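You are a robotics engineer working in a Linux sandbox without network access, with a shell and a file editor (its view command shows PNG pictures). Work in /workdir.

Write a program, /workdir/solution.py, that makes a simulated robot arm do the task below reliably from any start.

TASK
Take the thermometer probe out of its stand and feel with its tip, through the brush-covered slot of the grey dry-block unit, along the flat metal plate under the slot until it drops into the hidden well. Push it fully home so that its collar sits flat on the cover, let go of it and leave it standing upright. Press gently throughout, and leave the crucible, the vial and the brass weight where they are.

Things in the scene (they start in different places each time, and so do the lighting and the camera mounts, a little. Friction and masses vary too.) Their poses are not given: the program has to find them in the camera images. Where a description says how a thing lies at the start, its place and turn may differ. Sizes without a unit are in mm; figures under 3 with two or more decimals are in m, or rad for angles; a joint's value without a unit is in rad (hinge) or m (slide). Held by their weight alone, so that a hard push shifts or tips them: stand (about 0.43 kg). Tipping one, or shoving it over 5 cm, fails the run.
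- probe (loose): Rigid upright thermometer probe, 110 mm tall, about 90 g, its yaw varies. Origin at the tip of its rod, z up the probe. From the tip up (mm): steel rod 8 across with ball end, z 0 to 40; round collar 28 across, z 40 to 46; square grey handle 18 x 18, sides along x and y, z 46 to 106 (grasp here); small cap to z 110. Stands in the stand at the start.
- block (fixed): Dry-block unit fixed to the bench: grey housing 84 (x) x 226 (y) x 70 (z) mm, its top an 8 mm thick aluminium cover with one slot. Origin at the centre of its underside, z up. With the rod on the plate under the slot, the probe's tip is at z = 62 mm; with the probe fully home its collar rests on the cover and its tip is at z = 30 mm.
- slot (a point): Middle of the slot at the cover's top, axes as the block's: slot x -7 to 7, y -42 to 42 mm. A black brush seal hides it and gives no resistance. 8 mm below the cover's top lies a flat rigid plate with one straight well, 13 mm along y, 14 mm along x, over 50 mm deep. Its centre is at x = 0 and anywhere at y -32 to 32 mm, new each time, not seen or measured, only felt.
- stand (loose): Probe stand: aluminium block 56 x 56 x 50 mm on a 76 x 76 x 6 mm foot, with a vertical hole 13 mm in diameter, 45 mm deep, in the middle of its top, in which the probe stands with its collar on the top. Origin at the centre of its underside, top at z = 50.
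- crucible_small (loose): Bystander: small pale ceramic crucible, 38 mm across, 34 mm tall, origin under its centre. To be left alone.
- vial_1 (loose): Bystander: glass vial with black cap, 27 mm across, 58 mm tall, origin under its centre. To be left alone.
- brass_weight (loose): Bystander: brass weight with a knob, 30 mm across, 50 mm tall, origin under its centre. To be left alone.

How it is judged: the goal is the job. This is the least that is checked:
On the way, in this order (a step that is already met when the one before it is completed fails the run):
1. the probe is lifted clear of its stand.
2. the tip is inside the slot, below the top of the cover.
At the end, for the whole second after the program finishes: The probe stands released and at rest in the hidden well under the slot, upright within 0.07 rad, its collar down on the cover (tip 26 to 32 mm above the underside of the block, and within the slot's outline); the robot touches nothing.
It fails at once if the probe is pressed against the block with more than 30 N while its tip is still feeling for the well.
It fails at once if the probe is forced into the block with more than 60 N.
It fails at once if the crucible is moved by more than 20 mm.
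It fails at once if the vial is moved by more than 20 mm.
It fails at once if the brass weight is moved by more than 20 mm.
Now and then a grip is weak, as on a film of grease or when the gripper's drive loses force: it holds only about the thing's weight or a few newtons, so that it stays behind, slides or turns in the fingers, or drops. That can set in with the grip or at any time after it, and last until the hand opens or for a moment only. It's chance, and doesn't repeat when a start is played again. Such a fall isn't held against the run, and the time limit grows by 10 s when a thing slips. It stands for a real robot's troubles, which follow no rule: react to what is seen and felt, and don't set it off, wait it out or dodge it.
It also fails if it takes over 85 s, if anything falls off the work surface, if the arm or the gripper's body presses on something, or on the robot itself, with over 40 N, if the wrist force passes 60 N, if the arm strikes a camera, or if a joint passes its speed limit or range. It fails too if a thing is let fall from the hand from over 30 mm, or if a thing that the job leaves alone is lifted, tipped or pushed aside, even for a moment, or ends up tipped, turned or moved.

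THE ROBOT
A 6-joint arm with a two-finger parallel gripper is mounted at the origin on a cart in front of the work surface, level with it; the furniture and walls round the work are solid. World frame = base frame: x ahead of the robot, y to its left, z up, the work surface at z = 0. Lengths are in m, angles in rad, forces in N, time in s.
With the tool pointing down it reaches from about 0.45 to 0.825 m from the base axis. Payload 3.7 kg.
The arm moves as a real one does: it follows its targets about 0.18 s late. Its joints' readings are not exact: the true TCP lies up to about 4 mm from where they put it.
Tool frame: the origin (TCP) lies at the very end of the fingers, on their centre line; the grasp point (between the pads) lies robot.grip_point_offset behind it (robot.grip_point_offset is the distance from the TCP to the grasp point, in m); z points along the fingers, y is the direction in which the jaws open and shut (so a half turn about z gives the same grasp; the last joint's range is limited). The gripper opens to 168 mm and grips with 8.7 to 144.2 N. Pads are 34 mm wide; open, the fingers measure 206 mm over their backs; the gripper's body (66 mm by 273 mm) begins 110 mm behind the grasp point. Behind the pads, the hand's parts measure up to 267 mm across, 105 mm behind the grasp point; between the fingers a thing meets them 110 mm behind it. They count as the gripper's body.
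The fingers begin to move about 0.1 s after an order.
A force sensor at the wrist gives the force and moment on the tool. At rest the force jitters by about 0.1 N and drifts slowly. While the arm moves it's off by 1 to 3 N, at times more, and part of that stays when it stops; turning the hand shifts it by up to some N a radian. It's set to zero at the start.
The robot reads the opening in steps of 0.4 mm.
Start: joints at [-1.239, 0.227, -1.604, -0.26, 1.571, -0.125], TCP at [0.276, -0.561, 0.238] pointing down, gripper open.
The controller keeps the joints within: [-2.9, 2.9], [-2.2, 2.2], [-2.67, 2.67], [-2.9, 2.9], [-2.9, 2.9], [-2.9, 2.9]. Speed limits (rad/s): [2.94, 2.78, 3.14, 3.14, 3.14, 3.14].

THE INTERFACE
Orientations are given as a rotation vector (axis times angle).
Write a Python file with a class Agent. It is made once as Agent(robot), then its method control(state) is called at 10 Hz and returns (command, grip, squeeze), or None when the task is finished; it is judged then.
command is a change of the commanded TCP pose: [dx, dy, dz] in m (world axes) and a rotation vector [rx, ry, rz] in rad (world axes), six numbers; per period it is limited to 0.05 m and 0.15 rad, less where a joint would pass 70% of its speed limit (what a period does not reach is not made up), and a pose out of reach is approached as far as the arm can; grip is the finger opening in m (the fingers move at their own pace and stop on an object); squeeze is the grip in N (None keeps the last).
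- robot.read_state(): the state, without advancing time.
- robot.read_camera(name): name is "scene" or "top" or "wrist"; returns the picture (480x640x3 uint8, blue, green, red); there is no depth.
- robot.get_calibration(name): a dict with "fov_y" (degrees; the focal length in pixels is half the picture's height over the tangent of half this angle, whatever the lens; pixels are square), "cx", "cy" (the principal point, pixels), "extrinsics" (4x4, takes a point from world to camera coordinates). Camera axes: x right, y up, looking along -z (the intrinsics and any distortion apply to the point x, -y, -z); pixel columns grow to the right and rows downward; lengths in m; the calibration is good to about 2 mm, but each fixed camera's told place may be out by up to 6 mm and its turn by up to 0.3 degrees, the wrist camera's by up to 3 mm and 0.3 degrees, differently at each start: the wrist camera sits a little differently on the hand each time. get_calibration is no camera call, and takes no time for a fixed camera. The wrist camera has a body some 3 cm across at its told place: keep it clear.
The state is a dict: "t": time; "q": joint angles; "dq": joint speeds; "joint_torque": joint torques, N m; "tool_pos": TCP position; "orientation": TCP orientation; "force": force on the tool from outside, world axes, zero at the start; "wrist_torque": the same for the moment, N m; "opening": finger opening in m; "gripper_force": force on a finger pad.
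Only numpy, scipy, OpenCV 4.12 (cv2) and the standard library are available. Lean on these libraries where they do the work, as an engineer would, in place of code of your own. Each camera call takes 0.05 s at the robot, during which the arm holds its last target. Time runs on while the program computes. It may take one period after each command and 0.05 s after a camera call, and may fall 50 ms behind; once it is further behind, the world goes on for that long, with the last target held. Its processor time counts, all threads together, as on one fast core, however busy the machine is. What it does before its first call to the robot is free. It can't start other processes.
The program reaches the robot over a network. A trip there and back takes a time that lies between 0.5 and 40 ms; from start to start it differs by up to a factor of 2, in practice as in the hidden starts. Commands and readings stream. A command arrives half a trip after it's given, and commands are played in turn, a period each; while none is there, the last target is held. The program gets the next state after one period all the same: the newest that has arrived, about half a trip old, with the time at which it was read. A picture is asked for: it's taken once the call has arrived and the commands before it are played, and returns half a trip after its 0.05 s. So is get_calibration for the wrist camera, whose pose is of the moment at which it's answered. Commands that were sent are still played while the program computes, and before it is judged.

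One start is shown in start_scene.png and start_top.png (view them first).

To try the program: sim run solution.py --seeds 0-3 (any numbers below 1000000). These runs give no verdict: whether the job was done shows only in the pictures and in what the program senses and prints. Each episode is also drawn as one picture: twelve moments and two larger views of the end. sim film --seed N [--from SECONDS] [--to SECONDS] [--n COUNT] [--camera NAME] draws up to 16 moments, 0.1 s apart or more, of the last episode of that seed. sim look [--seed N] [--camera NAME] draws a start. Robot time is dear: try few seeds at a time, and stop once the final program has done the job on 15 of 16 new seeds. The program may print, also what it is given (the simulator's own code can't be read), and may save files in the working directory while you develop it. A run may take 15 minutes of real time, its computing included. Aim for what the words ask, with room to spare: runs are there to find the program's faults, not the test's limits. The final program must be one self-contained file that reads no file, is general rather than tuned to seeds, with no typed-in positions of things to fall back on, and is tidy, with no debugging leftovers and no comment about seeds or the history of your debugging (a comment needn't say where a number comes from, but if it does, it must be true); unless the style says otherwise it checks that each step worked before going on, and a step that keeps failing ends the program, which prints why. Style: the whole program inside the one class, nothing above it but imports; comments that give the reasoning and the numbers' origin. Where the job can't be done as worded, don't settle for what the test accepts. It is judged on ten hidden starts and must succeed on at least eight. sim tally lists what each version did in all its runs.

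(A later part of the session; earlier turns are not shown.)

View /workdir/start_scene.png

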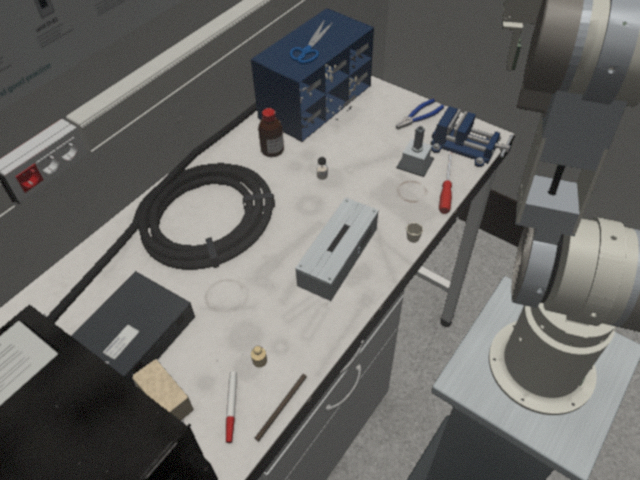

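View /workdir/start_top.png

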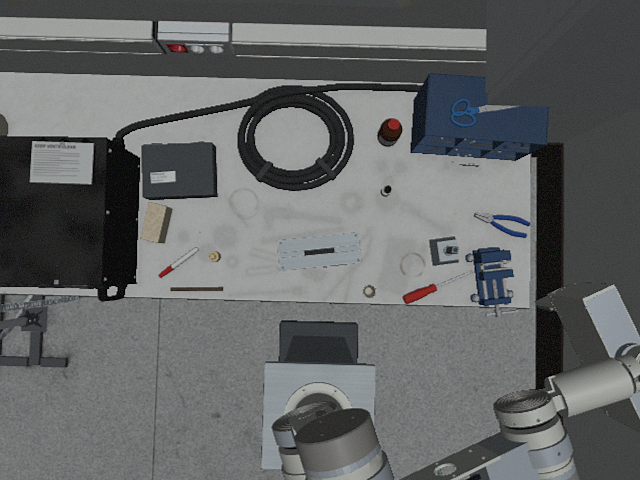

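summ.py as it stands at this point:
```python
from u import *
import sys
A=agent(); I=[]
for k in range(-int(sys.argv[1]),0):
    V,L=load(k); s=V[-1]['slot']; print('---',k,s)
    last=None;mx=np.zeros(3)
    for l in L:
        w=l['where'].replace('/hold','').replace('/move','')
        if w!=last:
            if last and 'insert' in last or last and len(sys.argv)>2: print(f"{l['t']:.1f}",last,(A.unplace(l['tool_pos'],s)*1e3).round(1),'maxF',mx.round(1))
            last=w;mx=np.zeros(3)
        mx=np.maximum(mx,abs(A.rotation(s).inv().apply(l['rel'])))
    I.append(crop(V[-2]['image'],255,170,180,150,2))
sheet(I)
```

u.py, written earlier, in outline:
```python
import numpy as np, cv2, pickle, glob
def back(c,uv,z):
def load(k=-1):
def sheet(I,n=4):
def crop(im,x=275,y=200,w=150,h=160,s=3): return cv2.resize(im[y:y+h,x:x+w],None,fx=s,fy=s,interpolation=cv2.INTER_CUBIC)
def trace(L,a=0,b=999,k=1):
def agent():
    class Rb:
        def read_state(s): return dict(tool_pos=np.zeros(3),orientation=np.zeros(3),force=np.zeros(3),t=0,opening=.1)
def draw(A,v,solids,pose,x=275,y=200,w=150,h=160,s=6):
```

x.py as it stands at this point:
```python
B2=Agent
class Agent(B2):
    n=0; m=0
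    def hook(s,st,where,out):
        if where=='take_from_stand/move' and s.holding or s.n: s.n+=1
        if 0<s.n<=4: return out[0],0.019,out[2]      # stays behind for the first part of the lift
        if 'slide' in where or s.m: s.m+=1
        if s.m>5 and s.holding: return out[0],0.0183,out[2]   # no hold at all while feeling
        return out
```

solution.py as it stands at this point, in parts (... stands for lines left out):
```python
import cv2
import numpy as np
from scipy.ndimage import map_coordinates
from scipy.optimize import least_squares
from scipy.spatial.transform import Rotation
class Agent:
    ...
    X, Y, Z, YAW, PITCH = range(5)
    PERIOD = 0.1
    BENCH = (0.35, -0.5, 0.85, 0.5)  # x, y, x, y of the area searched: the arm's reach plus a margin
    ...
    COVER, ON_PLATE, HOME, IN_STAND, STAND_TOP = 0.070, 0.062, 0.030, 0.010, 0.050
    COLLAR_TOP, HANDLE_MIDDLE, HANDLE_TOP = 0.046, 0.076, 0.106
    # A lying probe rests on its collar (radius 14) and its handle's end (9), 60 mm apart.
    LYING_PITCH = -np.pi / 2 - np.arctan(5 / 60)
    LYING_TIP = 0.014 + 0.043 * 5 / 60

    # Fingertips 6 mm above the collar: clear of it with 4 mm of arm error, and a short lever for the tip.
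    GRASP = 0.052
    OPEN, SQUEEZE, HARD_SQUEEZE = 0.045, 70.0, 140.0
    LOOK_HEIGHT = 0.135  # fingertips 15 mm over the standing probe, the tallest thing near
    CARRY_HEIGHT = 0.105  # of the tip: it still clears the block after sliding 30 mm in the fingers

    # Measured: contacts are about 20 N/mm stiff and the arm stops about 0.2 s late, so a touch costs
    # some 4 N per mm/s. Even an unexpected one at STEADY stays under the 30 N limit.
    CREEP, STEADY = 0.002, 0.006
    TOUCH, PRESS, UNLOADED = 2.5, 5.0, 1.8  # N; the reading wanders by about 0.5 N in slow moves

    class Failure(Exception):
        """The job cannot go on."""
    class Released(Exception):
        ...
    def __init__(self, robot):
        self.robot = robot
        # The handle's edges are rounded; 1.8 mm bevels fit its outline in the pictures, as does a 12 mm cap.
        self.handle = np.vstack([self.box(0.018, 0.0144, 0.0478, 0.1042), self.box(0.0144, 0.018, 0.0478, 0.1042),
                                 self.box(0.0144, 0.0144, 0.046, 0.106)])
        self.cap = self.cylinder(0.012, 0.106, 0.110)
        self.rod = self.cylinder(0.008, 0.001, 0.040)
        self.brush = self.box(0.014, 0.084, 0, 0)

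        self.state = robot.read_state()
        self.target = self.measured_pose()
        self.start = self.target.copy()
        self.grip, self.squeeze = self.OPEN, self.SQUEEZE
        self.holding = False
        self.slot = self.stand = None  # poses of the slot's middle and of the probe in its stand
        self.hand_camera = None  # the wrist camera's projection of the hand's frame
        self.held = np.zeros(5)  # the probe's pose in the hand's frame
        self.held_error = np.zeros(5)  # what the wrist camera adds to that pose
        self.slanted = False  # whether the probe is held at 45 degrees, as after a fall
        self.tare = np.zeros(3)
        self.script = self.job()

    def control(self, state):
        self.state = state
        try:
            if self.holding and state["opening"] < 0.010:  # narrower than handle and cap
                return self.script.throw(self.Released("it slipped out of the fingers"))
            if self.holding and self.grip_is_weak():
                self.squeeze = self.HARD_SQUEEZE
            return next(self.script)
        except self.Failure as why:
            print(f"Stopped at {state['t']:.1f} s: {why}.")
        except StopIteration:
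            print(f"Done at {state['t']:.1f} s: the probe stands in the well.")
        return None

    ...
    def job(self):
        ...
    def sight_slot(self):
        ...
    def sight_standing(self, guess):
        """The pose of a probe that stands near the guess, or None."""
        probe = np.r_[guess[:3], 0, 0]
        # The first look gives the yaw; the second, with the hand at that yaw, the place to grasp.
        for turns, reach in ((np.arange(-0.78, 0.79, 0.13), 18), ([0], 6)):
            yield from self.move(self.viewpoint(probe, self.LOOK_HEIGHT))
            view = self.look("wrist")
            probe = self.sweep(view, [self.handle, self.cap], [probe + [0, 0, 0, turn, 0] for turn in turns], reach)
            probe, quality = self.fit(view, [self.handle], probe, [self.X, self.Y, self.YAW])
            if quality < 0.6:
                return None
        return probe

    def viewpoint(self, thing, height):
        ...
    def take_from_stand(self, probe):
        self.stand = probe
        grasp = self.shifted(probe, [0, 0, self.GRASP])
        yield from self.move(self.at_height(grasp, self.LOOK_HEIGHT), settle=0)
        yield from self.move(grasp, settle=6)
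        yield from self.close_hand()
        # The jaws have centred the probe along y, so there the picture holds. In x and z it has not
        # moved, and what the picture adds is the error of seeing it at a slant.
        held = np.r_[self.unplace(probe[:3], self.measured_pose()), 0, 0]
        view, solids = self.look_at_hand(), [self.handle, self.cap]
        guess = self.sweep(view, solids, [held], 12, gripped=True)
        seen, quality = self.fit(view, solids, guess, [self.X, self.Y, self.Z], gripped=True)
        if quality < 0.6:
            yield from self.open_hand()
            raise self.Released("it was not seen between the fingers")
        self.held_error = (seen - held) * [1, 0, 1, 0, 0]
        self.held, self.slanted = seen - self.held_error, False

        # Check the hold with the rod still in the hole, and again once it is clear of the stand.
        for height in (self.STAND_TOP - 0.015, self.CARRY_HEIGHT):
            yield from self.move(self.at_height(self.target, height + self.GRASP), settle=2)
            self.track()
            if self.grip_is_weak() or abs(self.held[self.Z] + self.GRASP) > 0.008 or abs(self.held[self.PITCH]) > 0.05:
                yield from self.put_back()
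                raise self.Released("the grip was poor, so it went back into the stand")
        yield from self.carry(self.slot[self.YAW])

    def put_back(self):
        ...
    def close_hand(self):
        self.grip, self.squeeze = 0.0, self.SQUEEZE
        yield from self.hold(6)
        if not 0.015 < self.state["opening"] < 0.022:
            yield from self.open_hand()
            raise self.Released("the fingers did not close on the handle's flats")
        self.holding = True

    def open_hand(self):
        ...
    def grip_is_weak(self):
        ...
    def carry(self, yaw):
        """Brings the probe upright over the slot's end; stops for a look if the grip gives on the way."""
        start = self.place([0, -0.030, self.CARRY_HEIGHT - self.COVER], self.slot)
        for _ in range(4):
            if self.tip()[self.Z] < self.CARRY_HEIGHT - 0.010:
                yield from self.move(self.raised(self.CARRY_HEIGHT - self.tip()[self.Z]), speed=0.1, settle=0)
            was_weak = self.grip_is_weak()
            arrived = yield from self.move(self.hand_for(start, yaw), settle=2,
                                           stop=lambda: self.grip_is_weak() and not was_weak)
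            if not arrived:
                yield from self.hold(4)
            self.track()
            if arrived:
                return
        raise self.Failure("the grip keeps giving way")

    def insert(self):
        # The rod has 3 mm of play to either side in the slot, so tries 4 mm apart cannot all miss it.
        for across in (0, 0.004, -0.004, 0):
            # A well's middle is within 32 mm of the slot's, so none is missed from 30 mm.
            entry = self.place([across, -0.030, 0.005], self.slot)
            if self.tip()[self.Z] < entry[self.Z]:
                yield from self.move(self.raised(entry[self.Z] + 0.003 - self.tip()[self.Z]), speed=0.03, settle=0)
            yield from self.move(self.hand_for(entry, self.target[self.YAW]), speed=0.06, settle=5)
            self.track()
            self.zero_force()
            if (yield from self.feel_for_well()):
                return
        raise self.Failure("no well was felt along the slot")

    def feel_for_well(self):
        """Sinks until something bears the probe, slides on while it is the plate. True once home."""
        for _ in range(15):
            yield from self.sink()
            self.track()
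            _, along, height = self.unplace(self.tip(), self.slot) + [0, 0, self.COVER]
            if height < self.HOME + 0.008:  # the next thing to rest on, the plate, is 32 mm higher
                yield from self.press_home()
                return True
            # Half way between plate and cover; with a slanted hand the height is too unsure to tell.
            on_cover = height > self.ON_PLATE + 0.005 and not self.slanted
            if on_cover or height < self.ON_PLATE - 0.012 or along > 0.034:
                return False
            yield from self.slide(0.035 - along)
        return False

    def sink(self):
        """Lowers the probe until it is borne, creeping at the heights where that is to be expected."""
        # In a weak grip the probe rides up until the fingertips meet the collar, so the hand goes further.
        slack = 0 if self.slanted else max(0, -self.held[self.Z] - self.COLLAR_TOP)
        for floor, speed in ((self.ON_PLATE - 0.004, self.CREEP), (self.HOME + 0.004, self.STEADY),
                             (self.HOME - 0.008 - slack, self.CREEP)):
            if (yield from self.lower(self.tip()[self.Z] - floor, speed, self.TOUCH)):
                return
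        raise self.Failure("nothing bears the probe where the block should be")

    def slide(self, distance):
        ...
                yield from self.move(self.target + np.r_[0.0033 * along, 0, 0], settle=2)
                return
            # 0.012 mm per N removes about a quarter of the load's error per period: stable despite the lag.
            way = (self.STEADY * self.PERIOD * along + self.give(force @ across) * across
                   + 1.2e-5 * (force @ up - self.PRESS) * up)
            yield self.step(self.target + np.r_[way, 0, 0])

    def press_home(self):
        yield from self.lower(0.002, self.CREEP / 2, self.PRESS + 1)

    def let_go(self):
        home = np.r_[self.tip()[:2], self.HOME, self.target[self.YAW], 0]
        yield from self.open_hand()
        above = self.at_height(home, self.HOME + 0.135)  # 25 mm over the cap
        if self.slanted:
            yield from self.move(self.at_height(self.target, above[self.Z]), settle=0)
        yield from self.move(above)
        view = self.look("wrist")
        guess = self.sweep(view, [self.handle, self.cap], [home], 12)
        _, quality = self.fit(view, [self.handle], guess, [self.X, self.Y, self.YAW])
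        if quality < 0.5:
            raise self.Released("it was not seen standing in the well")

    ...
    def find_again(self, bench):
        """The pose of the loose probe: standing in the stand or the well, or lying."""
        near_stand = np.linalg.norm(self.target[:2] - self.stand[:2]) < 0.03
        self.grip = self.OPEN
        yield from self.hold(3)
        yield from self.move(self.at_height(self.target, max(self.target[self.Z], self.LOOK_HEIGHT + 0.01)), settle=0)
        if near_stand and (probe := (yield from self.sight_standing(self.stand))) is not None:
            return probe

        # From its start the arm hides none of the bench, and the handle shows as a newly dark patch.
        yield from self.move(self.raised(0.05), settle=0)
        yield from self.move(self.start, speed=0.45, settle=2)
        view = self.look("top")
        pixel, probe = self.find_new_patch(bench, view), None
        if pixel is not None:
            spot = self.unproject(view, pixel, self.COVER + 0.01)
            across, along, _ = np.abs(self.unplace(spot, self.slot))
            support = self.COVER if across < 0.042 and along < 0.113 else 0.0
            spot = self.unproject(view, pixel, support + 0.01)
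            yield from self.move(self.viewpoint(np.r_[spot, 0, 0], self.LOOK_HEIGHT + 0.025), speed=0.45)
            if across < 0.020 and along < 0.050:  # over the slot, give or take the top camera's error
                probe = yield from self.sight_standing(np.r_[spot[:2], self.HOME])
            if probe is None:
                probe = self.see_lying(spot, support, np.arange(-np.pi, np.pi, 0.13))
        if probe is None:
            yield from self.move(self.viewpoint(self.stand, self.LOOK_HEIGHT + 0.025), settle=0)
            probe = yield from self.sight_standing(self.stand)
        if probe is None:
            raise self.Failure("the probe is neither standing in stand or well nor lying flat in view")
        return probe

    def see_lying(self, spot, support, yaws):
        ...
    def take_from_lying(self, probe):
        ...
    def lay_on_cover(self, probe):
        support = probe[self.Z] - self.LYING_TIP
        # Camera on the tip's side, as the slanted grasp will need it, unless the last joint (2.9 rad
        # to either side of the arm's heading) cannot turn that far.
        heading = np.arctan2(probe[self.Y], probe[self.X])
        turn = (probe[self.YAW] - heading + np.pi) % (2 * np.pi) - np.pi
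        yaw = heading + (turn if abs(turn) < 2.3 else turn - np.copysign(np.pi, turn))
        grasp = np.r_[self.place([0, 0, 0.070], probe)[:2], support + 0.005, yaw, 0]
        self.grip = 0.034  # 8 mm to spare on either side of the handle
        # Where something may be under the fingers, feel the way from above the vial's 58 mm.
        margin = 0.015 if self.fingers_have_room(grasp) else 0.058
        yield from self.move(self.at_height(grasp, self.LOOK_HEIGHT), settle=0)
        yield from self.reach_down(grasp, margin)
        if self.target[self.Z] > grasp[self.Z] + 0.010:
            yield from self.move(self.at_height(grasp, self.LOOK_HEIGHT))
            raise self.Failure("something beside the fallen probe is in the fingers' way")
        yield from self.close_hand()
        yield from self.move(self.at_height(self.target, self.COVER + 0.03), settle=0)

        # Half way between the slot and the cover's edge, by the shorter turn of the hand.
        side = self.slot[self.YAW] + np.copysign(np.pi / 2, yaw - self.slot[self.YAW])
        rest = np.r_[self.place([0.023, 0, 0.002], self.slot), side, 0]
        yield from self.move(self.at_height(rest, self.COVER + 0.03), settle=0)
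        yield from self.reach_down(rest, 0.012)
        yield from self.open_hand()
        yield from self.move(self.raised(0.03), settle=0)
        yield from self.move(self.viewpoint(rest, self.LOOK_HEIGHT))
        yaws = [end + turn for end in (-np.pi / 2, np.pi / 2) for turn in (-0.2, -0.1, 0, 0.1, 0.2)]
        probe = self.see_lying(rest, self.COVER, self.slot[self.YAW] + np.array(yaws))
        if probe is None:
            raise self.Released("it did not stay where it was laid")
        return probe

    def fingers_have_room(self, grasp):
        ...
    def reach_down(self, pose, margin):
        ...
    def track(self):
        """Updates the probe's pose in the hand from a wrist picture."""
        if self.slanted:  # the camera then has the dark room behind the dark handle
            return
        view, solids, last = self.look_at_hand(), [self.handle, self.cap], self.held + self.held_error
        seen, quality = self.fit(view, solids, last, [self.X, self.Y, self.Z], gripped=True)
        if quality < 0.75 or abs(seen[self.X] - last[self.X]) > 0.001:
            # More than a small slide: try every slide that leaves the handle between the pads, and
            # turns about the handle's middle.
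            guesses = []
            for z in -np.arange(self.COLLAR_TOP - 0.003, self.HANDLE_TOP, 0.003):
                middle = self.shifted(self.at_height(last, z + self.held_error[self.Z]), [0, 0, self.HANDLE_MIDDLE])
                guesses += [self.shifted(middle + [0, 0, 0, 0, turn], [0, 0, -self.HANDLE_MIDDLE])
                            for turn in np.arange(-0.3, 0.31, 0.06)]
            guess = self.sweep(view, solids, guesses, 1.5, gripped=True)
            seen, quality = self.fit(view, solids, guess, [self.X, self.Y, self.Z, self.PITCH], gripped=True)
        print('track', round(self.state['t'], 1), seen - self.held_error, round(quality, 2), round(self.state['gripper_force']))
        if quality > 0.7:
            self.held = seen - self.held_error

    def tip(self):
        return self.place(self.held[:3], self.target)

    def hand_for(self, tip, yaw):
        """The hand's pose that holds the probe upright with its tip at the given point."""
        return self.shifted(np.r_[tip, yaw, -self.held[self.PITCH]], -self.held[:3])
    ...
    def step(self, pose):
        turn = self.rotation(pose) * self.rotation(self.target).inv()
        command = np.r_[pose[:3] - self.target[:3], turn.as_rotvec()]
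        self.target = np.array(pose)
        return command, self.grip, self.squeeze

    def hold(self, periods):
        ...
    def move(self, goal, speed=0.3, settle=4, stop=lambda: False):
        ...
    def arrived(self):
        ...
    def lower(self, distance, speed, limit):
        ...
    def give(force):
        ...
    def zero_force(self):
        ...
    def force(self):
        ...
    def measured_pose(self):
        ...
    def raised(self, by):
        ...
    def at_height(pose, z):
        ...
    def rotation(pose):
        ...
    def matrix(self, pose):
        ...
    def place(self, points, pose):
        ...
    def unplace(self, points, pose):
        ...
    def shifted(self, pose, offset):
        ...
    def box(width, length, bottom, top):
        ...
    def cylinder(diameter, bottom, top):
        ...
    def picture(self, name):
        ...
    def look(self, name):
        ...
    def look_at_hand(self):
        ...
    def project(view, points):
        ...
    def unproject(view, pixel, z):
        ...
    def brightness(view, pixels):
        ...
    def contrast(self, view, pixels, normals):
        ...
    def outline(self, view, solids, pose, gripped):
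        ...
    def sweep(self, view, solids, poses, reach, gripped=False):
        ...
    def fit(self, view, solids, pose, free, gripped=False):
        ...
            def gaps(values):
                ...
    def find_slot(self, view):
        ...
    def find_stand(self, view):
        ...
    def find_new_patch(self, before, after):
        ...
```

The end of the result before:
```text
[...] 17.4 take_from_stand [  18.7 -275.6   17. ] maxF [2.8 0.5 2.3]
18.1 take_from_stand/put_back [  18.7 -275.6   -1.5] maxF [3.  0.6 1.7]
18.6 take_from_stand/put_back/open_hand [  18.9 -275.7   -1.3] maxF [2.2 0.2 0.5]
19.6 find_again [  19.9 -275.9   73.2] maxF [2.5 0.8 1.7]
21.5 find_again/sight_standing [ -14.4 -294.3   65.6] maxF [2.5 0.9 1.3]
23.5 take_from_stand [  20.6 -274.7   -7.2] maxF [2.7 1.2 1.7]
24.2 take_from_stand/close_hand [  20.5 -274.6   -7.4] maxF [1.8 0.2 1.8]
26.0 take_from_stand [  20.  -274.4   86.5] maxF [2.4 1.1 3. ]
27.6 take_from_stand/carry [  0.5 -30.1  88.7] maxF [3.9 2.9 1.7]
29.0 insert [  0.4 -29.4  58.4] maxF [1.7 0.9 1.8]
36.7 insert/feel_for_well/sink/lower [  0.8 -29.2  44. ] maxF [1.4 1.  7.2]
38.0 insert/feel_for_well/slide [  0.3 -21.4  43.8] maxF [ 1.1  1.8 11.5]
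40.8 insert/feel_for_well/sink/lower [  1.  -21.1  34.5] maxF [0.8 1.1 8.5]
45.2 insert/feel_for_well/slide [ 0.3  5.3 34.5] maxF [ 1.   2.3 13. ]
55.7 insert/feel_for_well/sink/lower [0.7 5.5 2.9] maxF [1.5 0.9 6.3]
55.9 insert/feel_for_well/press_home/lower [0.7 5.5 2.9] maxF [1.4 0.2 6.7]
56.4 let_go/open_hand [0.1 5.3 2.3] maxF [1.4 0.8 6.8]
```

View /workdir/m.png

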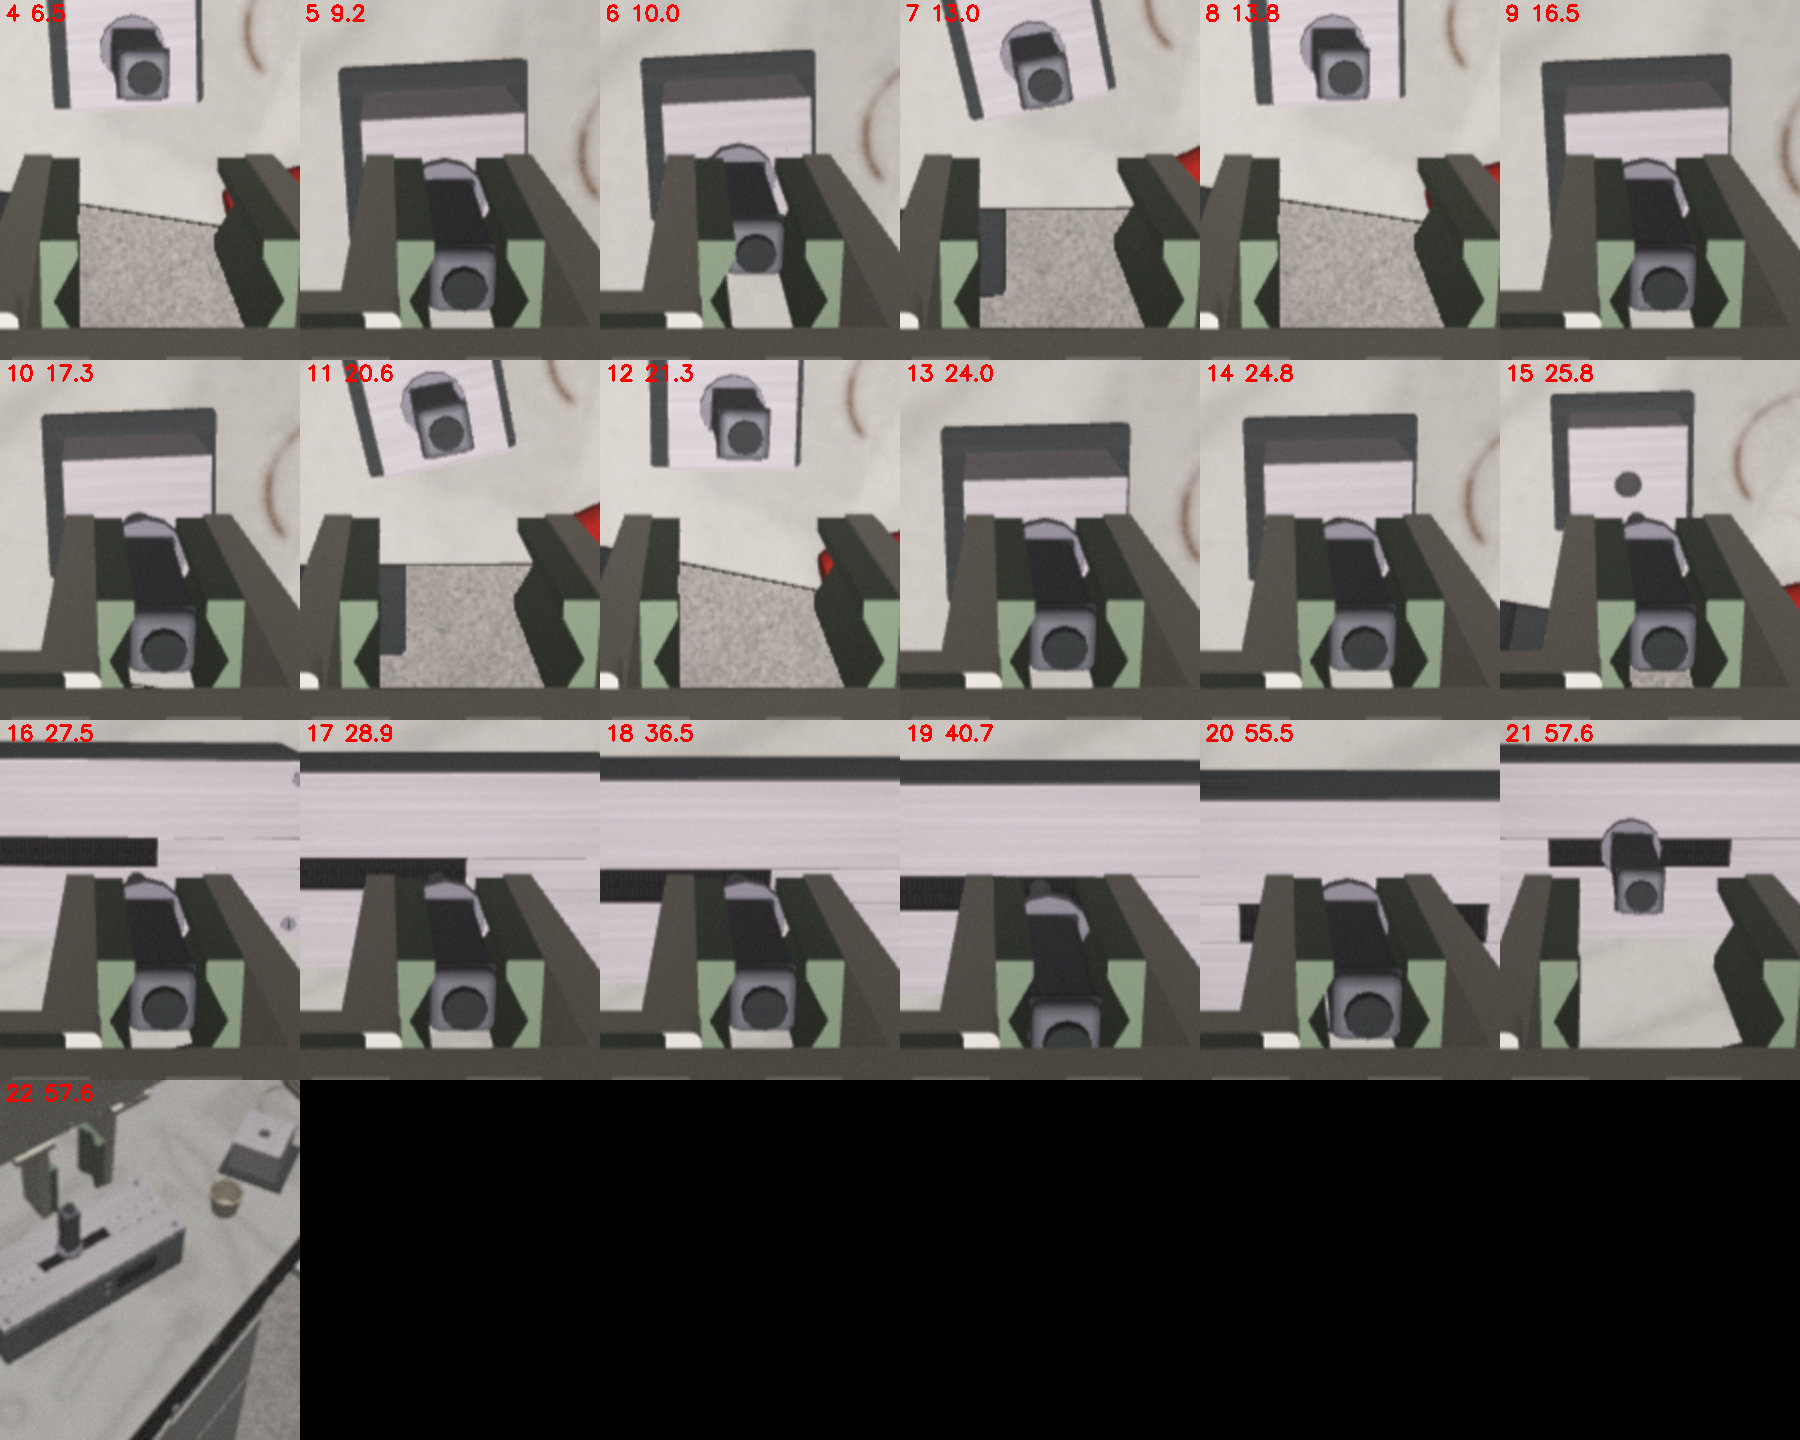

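```bash
cd /workdir; cat > e.py <<'E'
s=open('solution.py').read()
def rep(a,b):
    global s
    assert s.count(a)==1,(s.count(a),a); s=s.replace(a,b)
rep("    OPEN, SQUEEZE, HARD_SQUEEZE = 0.045, 70.0, 140.0\n","    OPEN, SQUEEZE = 0.045, 70.0  # 13 mm to spare on either side of the handle; half the gripper's force\n")
rep("        self.grip, self.squeeze = self.OPEN, self.SQUEEZE\n","        self.grip = self.OPEN\n")
rep('''            if self.holding and self.grip_is_weak():
                self.squeeze = self.HARD_SQUEEZE
''','')
rep("self.grip, self.squeeze = 0.0, self.SQUEEZE","self.grip = 0.0")
rep("return command, self.grip, self.squeeze","return command, self.grip, self.SQUEEZE")
rep('''        grasp = self.shifted(probe, [0, 0, self.GRASP])
''','''        # Held 3 mm towards the camera, the cap stays in view past the gripper's body.
        grasp = self.shifted(probe, [-0.003, 0, self.GRASP])
''')
rep('''        if quality < 0.6:
            yield from self.open_hand()''','''        if quality < 0.5:
            yield from self.open_hand()''')
a=s.index('            yield from self.sink()\n'); b=s.index('    def sink(')
s=s[:a]+'''            yield from self.sink()
            seen = self.track()
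            _, along, height = self.unplace(self.tip(), self.slot) + [0, 0, self.COVER]
            # Unseen, the probe may have ridden up in the fingers. The plate is 32 mm above home.
            if height + (0 if seen else self.slack()) < self.HOME + 0.014:
                yield from self.lower(0.002, self.CREEP / 2, self.PRESS + 1)  # seats the collar
                return True
            on_cover = seen and height > self.ON_PLATE + 0.005
            if on_cover or along > 0.034:
                return False
            yield from self.slide(0.035 - along)
        return False

'''+s[b:]
a=s.index('        # In a weak grip the probe rides up'); b=s.index('        for floor, speed in')
s=s[:a]+s[b:]
rep("0.008 - slack,","0.008 - self.slack(),")
rep('''    def press_home(self):
        yield from self.lower(0.002, self.CREEP / 2, self.PRESS + 1)

''','')
rep('''    def tip(self):''','''    def slack(self):
        """How far a weakly gripped probe can ride up before its collar meets the fingertips."""
        return 0 if self.slanted else max(0, -self.held[self.Z] - self.COLLAR_TOP)

    def tip(self):''')
rep('''from a wrist picture."""
        if self.slanted:  # the camera then has the dark room behind the dark handle
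            return
''','''from a wrist picture. False if it is not made out."""
        if self.slanted:  # the camera then has the dark room behind the dark handle
            return False
''')
rep("guesses, 1.5, gripped","guesses, 4.5, gripped")
rep('''            self.held = seen - self.held_error

''','''            self.held = seen - self.held_error
        return quality > 0.7

''')
open('solution.py','w').write(s)
E
python3 e.py; cat > x.py <<'E'
B2=Agent
class Agent(B2):
    n=0; m=0; fake=False; grasps=0; c=0
    def close_hand(s):
        yield from super().close_hand(); s.grasps+=1
    def grip_is_weak(s):
        if s.grasps==1 and s.target[2]>.15: return True
        if 7<s.c<10: return True
        return super().grip_is_weak()
    def hook(s,st,where,out):
        if 'carry' in where: s.c+=1
        if s.grasps==2 and where=='take_from_stand/move' and s.holding or s.n: s.n+=1
        if 0<s.n<=3: return out[0],0.019,out[2]
        return out
E
./mk.sh x.py; sed -i 's/self.GRASP) > 0.008/self.GRASP) > 0.08/' dev.py; sim run dev.py --seeds 3; python3 summ.py 1 all
```

```text
seed 3: ran (46.11 s, 0.24 s of it while the program computed)
  peaks (forces smoothed over 0.04 s; joint_speed as a share of its limit): {'wrist_N': 7.1, 'joint_speed': 0.3}
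  printed:
    stand 0.8596920967102051
    track 9.7 [ 0.0028 -0.0008 -0.0526  0.      0.    ] 0.96 70
    track 10.7 [ 0.0028 -0.0008 -0.0527  0.      0.    ] 0.96 70
    At 15.0 s the probe has to be picked up again: the grip was poor, so it went back into the stand.
      WEAK 20.9 0 take_from_stand/move
      firm/open 21.2 70 take_from_stand/move/hold
    track 21.4 [ 0.0012 -0.0009 -0.0744  0.     -0.0078] 0.93 70
    track 22.5 [ 0.0011 -0.0008 -0.0746  0.     -0.0078] 0.91 70
    track 23.8 [ 0.0011 -0.0008 -0.0747  0.     -0.0078] 0.93 70
    track 25.3 [ 0.0012 -0.0008 -0.0744  0.     -0.0078] 0.93 70
    track 26.6 [ 0.0011 -0.0009 -0.0746  0.     -0.0078] 0.93 70
    track 42.8 [ 0.0008 -0.001  -0.0755  0.     -0.0078] 0.95 70
    Done at 44.7 s: the probe stands in the well.
    /workdir/d/r_17992233097.pk
seed 3 drawn, picture: /workdir/pics/film_12_3.png
1 run
--- -1 [0.5248 0.0382 0.07   0.0648 0.    ]
3.6 sight_slot [-38.1  -5.7  65.9] maxF [2.2 2.1 2. ]
6.4 sight_standing [ -41.1 -277.6   65.4] maxF [1.7 2.3 2.5]
8.4 take_from_stand [  -4.  -275.5   -7.2] maxF [1.8 1.1 1.6]
9.1 take_from_stand/close_hand/close_hand [  -4.1 -275.5   -7.4] maxF [0.8 0.5 0.7]
10.9 take_from_stand [  -4.4 -275.3   86.6] maxF [1.8 1.4 3.4]
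11.9 take_from_stand/put_back [  -3.6 -274.9   38. ] maxF [1.7 1.2 3.5]
13.9 take_from_stand/put_back/lower [  -3.9 -274.8   25.7] maxF [0.7 0.5 0.6]
14.6 take_from_stand/put_back [  -3.9 -274.7   -2.5] maxF [1.  0.7 1.4]
15.1 take_from_stand/put_back/open_hand [  -3.8 -274.8   -2.4] maxF [0.3 0.4 1.1]
16.2 find_again [  -3.1 -275.3   73.2] maxF [1.4 1.5 1.2]
18.1 find_again/sight_standing [ -40.6 -274.5   65.6] maxF [1.7 0.8 2.6]
20.1 take_from_stand [  -3.6 -274.    -7.2] maxF [1.3 1.1 2.9]
20.8 take_from_stand/close_hand/close_hand [  -3.6 -274.    -7.4] maxF [0.5 0.7 1.7]
22.6 take_from_stand [  -4.  -273.7   86.5] maxF [1.4 1.2 2.9]
25.4 take_from_stand/carry [ -0.5 -30.5 110.1] maxF [1.8 3.4 1.7]
26.8 insert [ -0.6 -29.4  80. ] maxF [1.4 0.9 1.2]
43.0 insert/feel_for_well/sink/lower [  0.  -29.2  32.7] maxF [1.6 2.3 7.5]
43.2 insert/feel_for_well/lower [  0.  -29.2  32.7] maxF [1.7 1.9 7.7]
43.7 let_go/open_hand [ -0.7 -29.1  31.9] maxF [1.7 1.6 7.7]
```

```bash
cd /workdir; cat > e.py <<'E'
s=open('solution.py').read()
def rep(a,b):
    global s
    assert s.count(a)==1,(s.count(a),a); s=s.replace(a,b)
a=s.index('    def insert('); b=s.index('    def feel_for_well(')
s=s[:a]+'''    def insert(self):
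        # The rod has 3 mm of play to either side in the slot, so tries 4 mm apart cannot all miss it.
        for attempt, across in enumerate((0, 0.004, -0.004)):
            height = self.tip()[self.Z]
            if attempt or height > self.ON_PLATE + 0.004:  # otherwise it has slid down into the slot already
                clear = max(height, self.COVER + 0.008)
                if clear > height:
                    yield from self.move(self.raised(clear - height), speed=0.03, settle=0)
                entry = self.place([across, self.ENTRY, clear - self.COVER], self.slot)
                yield from self.move(self.hand_for(entry, self.target[self.YAW]), speed=0.06)
            self.zero_force()
            if (yield from self.feel_for_well()):
                return
        raise self.Failure("no well was felt along the slot")

'''+s[b:]
rep('''        for floor, speed in ((self.ON_PLATE - 0.004, self.CREEP), (self.HOME + 0.004, self.STEADY),
                             (self.HOME - 0.008 - self.slack(), self.CREEP)):''','''        for floor, speed in ((self.COVER + 0.003, self.STEADY), (self.ON_PLATE - 0.004, self.CREEP),
                             (self.HOME + 0.004, self.STEADY), (self.HOME - 0.008 - self.slack(), self.CREEP)):''')
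rep("self.place([0, -0.030, self.CARRY_HEIGHT","self.place([0, self.ENTRY, self.CARRY_HEIGHT")
rep('''after sliding 30 mm in the fingers
''','''after sliding 30 mm in the fingers
    ENTRY = -0.030  # along the slot: over even the furthest well (at -32 mm), and 8 mm clear of the slot's end
''')
open('solution.py','w').write(s)
E
python3 e.py; cat > x.py <<'E'
B2=Agent
class Agent(B2):
    n=0
    def hook(s,st,where,out):
        K=9 if s.slot[1]>.15 else 1
        if 'take_from_stand/carry' in where or s.n: s.n+=1
        if K<s.n<=K+3: return out[0],0.024,out[2]
        return out
E
./mk.sh x.py; sim run dev.py --seeds 1,3 || sim run dev.py --seeds 1
```

```text
seed 1: ran (48.23 s, 0.69 s of it while the program computed)
  peaks (forces smoothed over 0.04 s; joint_speed as a share of its limit): {'wrist_N': 15.59, 'joint_speed': 0.35}
  printed:
    stand 0.7489439845085144
    track 10.4 [ 0.0028  0.0013 -0.0526  0.      0.    ] 0.96 70
    track 11.5 [ 0.0027  0.0013 -0.0528  0.      0.    ] 0.96 70
      WEAK 12.8 0 take_from_stand/carry/move
      firm/open 13.1 66 take_from_stand/carry/hold
    track 13.2 [-0.0235  0.0028 -0.0978  0.      0.2644] 0.68 66
    track 14.1 [ 0.0213 -0.0003 -0.0808  0.     -0.0955] 0.65 66
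    track 15.6 [ 0.0164 -0.0019 -0.0924  0.     -0.0986] 0.68 67
    track 26.8 [ 0.0211 -0.0007 -0.0833  0.     -0.1048] 0.63 68
    track 29.6 [ 0.0098 -0.0028 -0.1048  0.     -0.0849] 0.7 66
    track 31.9 [ 0.01    0.0037 -0.0821  0.      0.0158] 0.7 68
    track 33.3 [ 0.01    0.0039 -0.082   0.      0.0156] 0.72 69
    track 35.5 [-0.0103 -0.0046 -0.1174  0.      0.0578] 0.64 69
    track 46.8 [ 0.0229  0.0051 -0.0711  0.     -0.0646] 0.56 71
    Stopped at 46.8 s: no well was felt along the slot.
    /workdir/d/r_17992233781.pk
seed 3: ran (21.09 s, 0.78 s of it while the program computed)
  peaks (forces smoothed over 0.04 s; joint_speed as a share of its limit): {'wrist_N': 2.44, 'joint_speed': 0.3}
  printed:
    stand 0.8596920967102051
    track 9.7 [ 0.0028 -0.0007 -0.0527  0.      0.    ] 0.96 70
    track 10.7 [ 0.0028 -0.0007 -0.0527  0.      0.    ] 0.96 70
      WEAK 11.2 0 take_from_stand/carry/move
    At 11.6 s the probe has to be picked up again: it slipped out of the fingers.
      firm/open 11.7 0 find_again/hold
    lying [ 0.4913 -0.0401  0.0176  1.8533 -1.6539] 0.4492753623188406
    Stopped at 19.6 s: the probe is neither standing in stand or well nor lying flat in view.
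    /workdir/d/r_17992233558.pk
seed 1 drawn, picture: /workdir/pics/film_14_1.png
seed 3 drawn, picture: /workdir/pics/film_14_3.png
2 run
```

```bash
cd /workdir; python3 -c "
from u import *
V,L=load('33781'); W,_=load('33558'); trace(L,12.5,13.6)
sheet([V[8]['image'],V[9]['image'],V[11]['image'],V[-1]['image'],W[-5]['image'],W[-4]['image'],W[-3]['image'],W[-2]['image'],W[-1]['image']],3)"
```

View /workdir/m.png

```text
12.57 [536.13 101.03 157.58] [531.77  53.1  158.62] [ 1.3  2.2 -0.1] [0.02 0.03 0.03] 17.6 70 take_from_stand/carry/move
12.68 [538.57 126.13 157.65] [534.32  80.88 158.64] [0.6 2.8 1. ] [0.05 0.01 0.04] 17.6 70 take_from_stand/carry/move
12.78 [540.71 148.14 157.72] [536.79 107.38 158.74] [0.4 1.7 1.4] [0.08 0.01 0.04] 22.8 0 take_from_stand/carry/move
12.88 [540.71 148.14 157.72] [538.73 131.14 158.63] [ 2.1  6.  -0. ] [ 0.65 -0.1   0.03] 23.9 0 take_from_stand/carry/hold
12.97 [540.71 148.14 157.72] [539.07 144.66 157.67] [1.2 5.  0.4] [0.38 0.01 0.05] 23.9 0 take_from_stand/carry/hold
13.07 [540.71 148.14 157.72] [539.69 147.36 157.76] [ 0.4  3.4 -0.8] [0.13 0.03 0.04] 18.7 66 take_from_stand/carry/hold
13.18 [540.71 148.14 157.72] [540.42 147.23 158.47] [ 0.4  2.3 -0.9] [0.01 0.03 0.04] 18.3 66 take_from_stand/carry/hold
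13.39 [540.99 150.98 157.73] [540.93 147.14 158.55] [ 0.5  2.1 -1. ] [-0.02  0.03  0.03] 18.3 66 take_from_stand/carry/move
13.49 [541.74 158.77 157.75] [541.25 148.26 158.5 ] [ 0.   1.  -0.9] [-0.12  0.03  0.03] 18.3 66 take_from_stand/carry/move
13.59 [542.78 169.4  157.78] [541.84 153.15 158.64] [ 0.2  0.2 -1.6] [-0.11  0.04  0.03] 18.3 66 take_from_stand/carry/move
```

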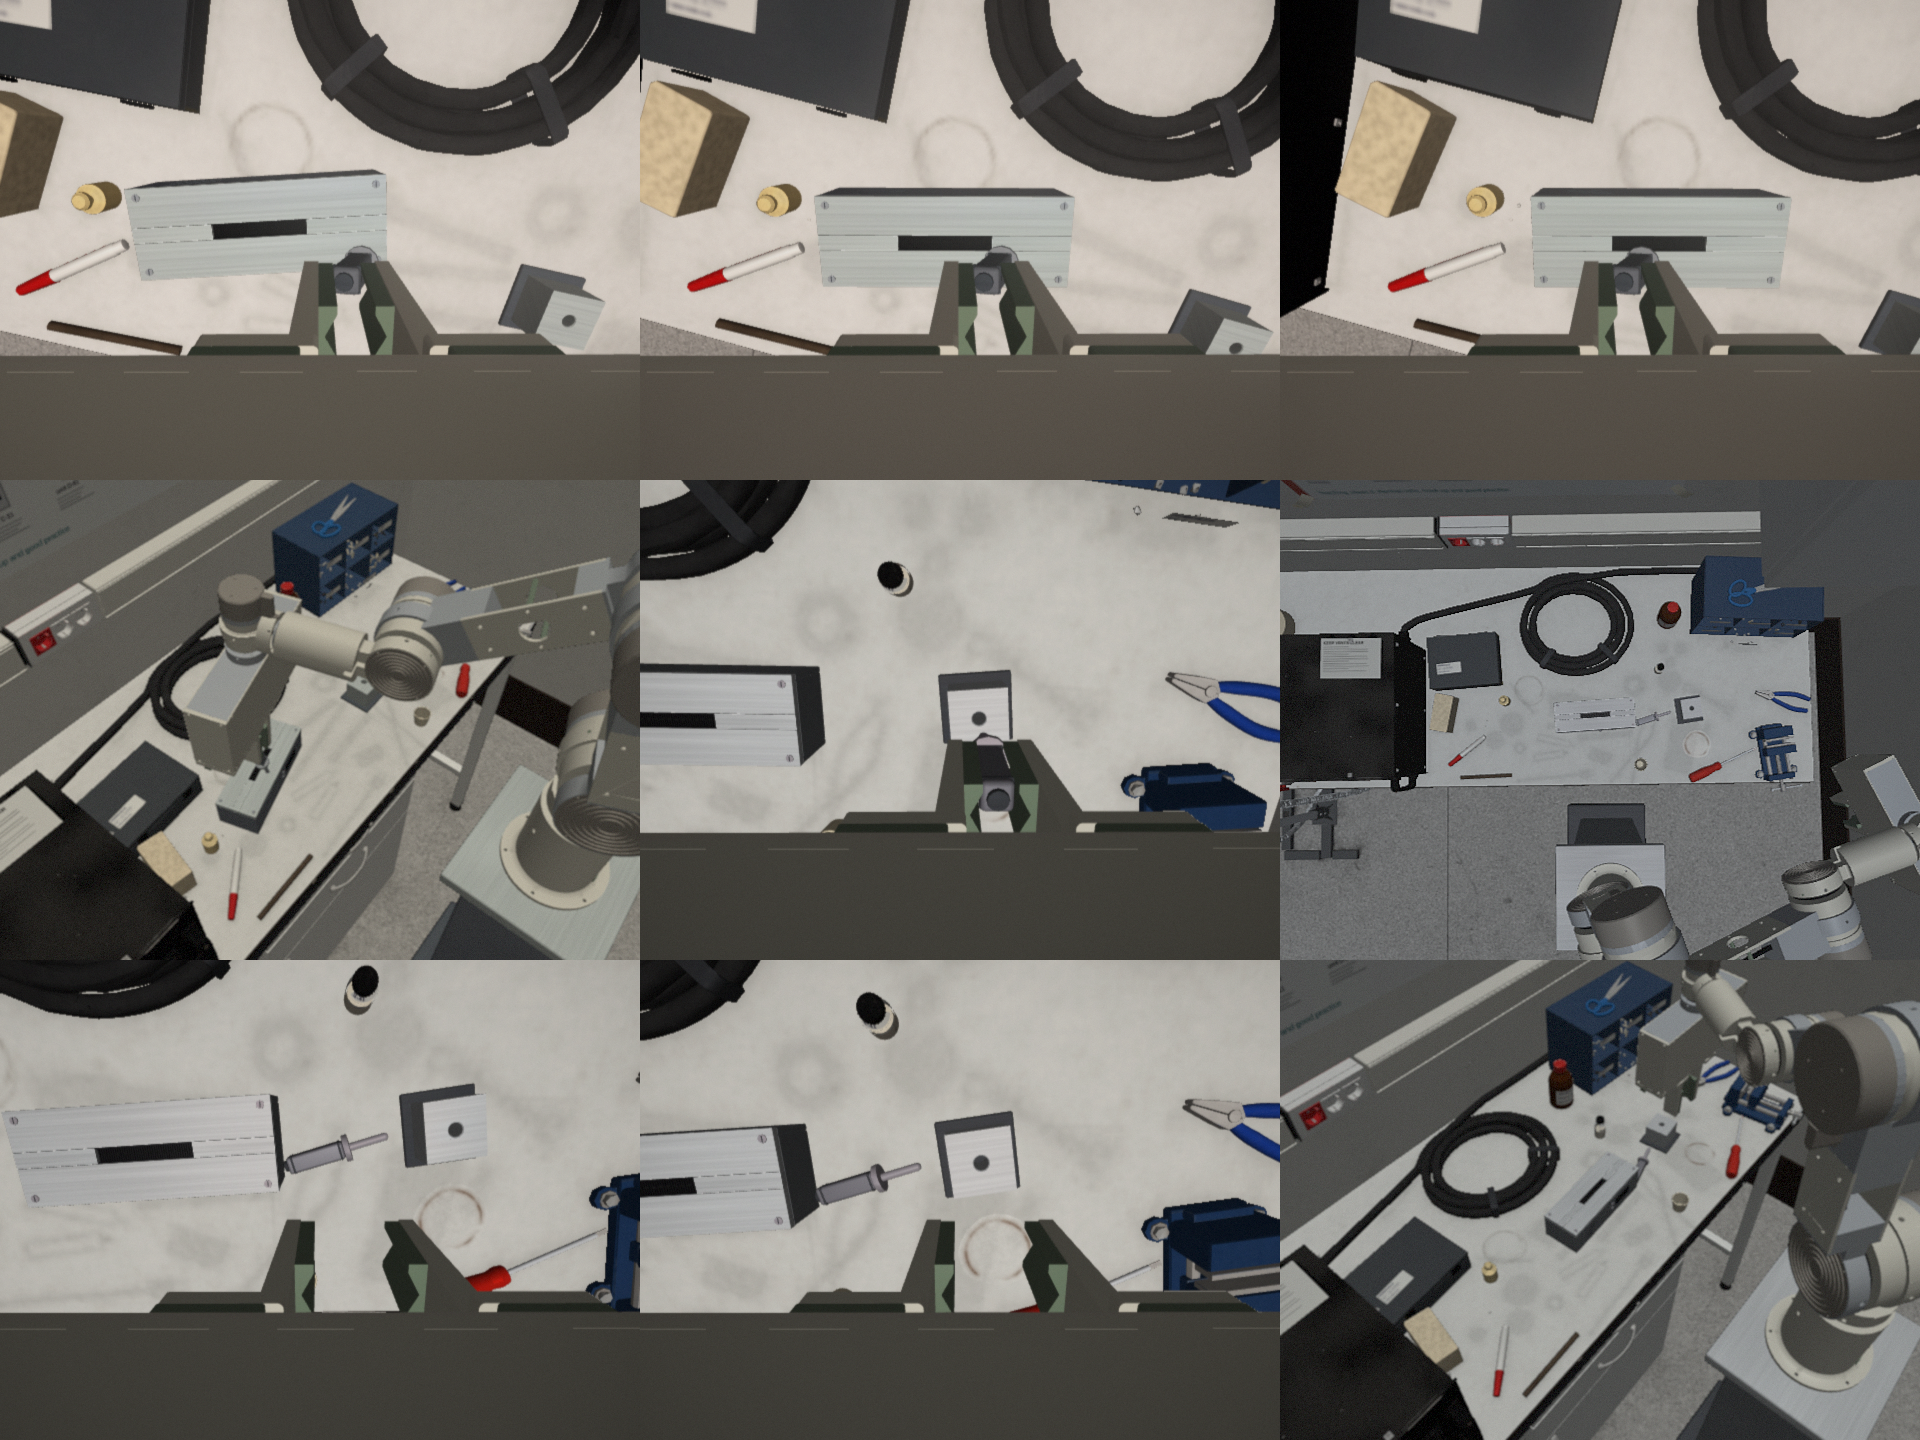

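```bash
cd /workdir; cat > t3.py <<'E'
from u import *
import time
A=agent()
for k,it,iw in (('33558',-4,-3),('31491',8,9)):
  W,_=load(k); v=W[iw]
  px=A.find_new_patch(W[1],W[it]); spot=A.unproject(W[it],px,.01); print(px,spot,A.project(v,spot))
  A.look=lambda n:v
  t=time.time();p=A.see_lying(spot,0,np.arange(-np.pi,np.pi,.13)); print(time.time()-t)
  if p is not None: print(A.place([0,0,.076],p)-spot)
E
python3 t3.py
```

```text
[370.2429 238.6381] [ 0.5164 -0.1298  0.01  ] [335.9595 191.7285]
lying [ 0.4913 -0.0401  0.0176  1.8533 -1.6539] 0.4492753623188406
0.6049506664276123
[355.2833 263.6111] [ 0.4459 -0.0957  0.01  ] [305.4347 190.1449]
lying [ 0.4482 -0.0196  0.0176  1.5295 -1.6539] 0.9136690647482014
0.5231056213378906
[-0.0008  0.0005  0.0013]
```

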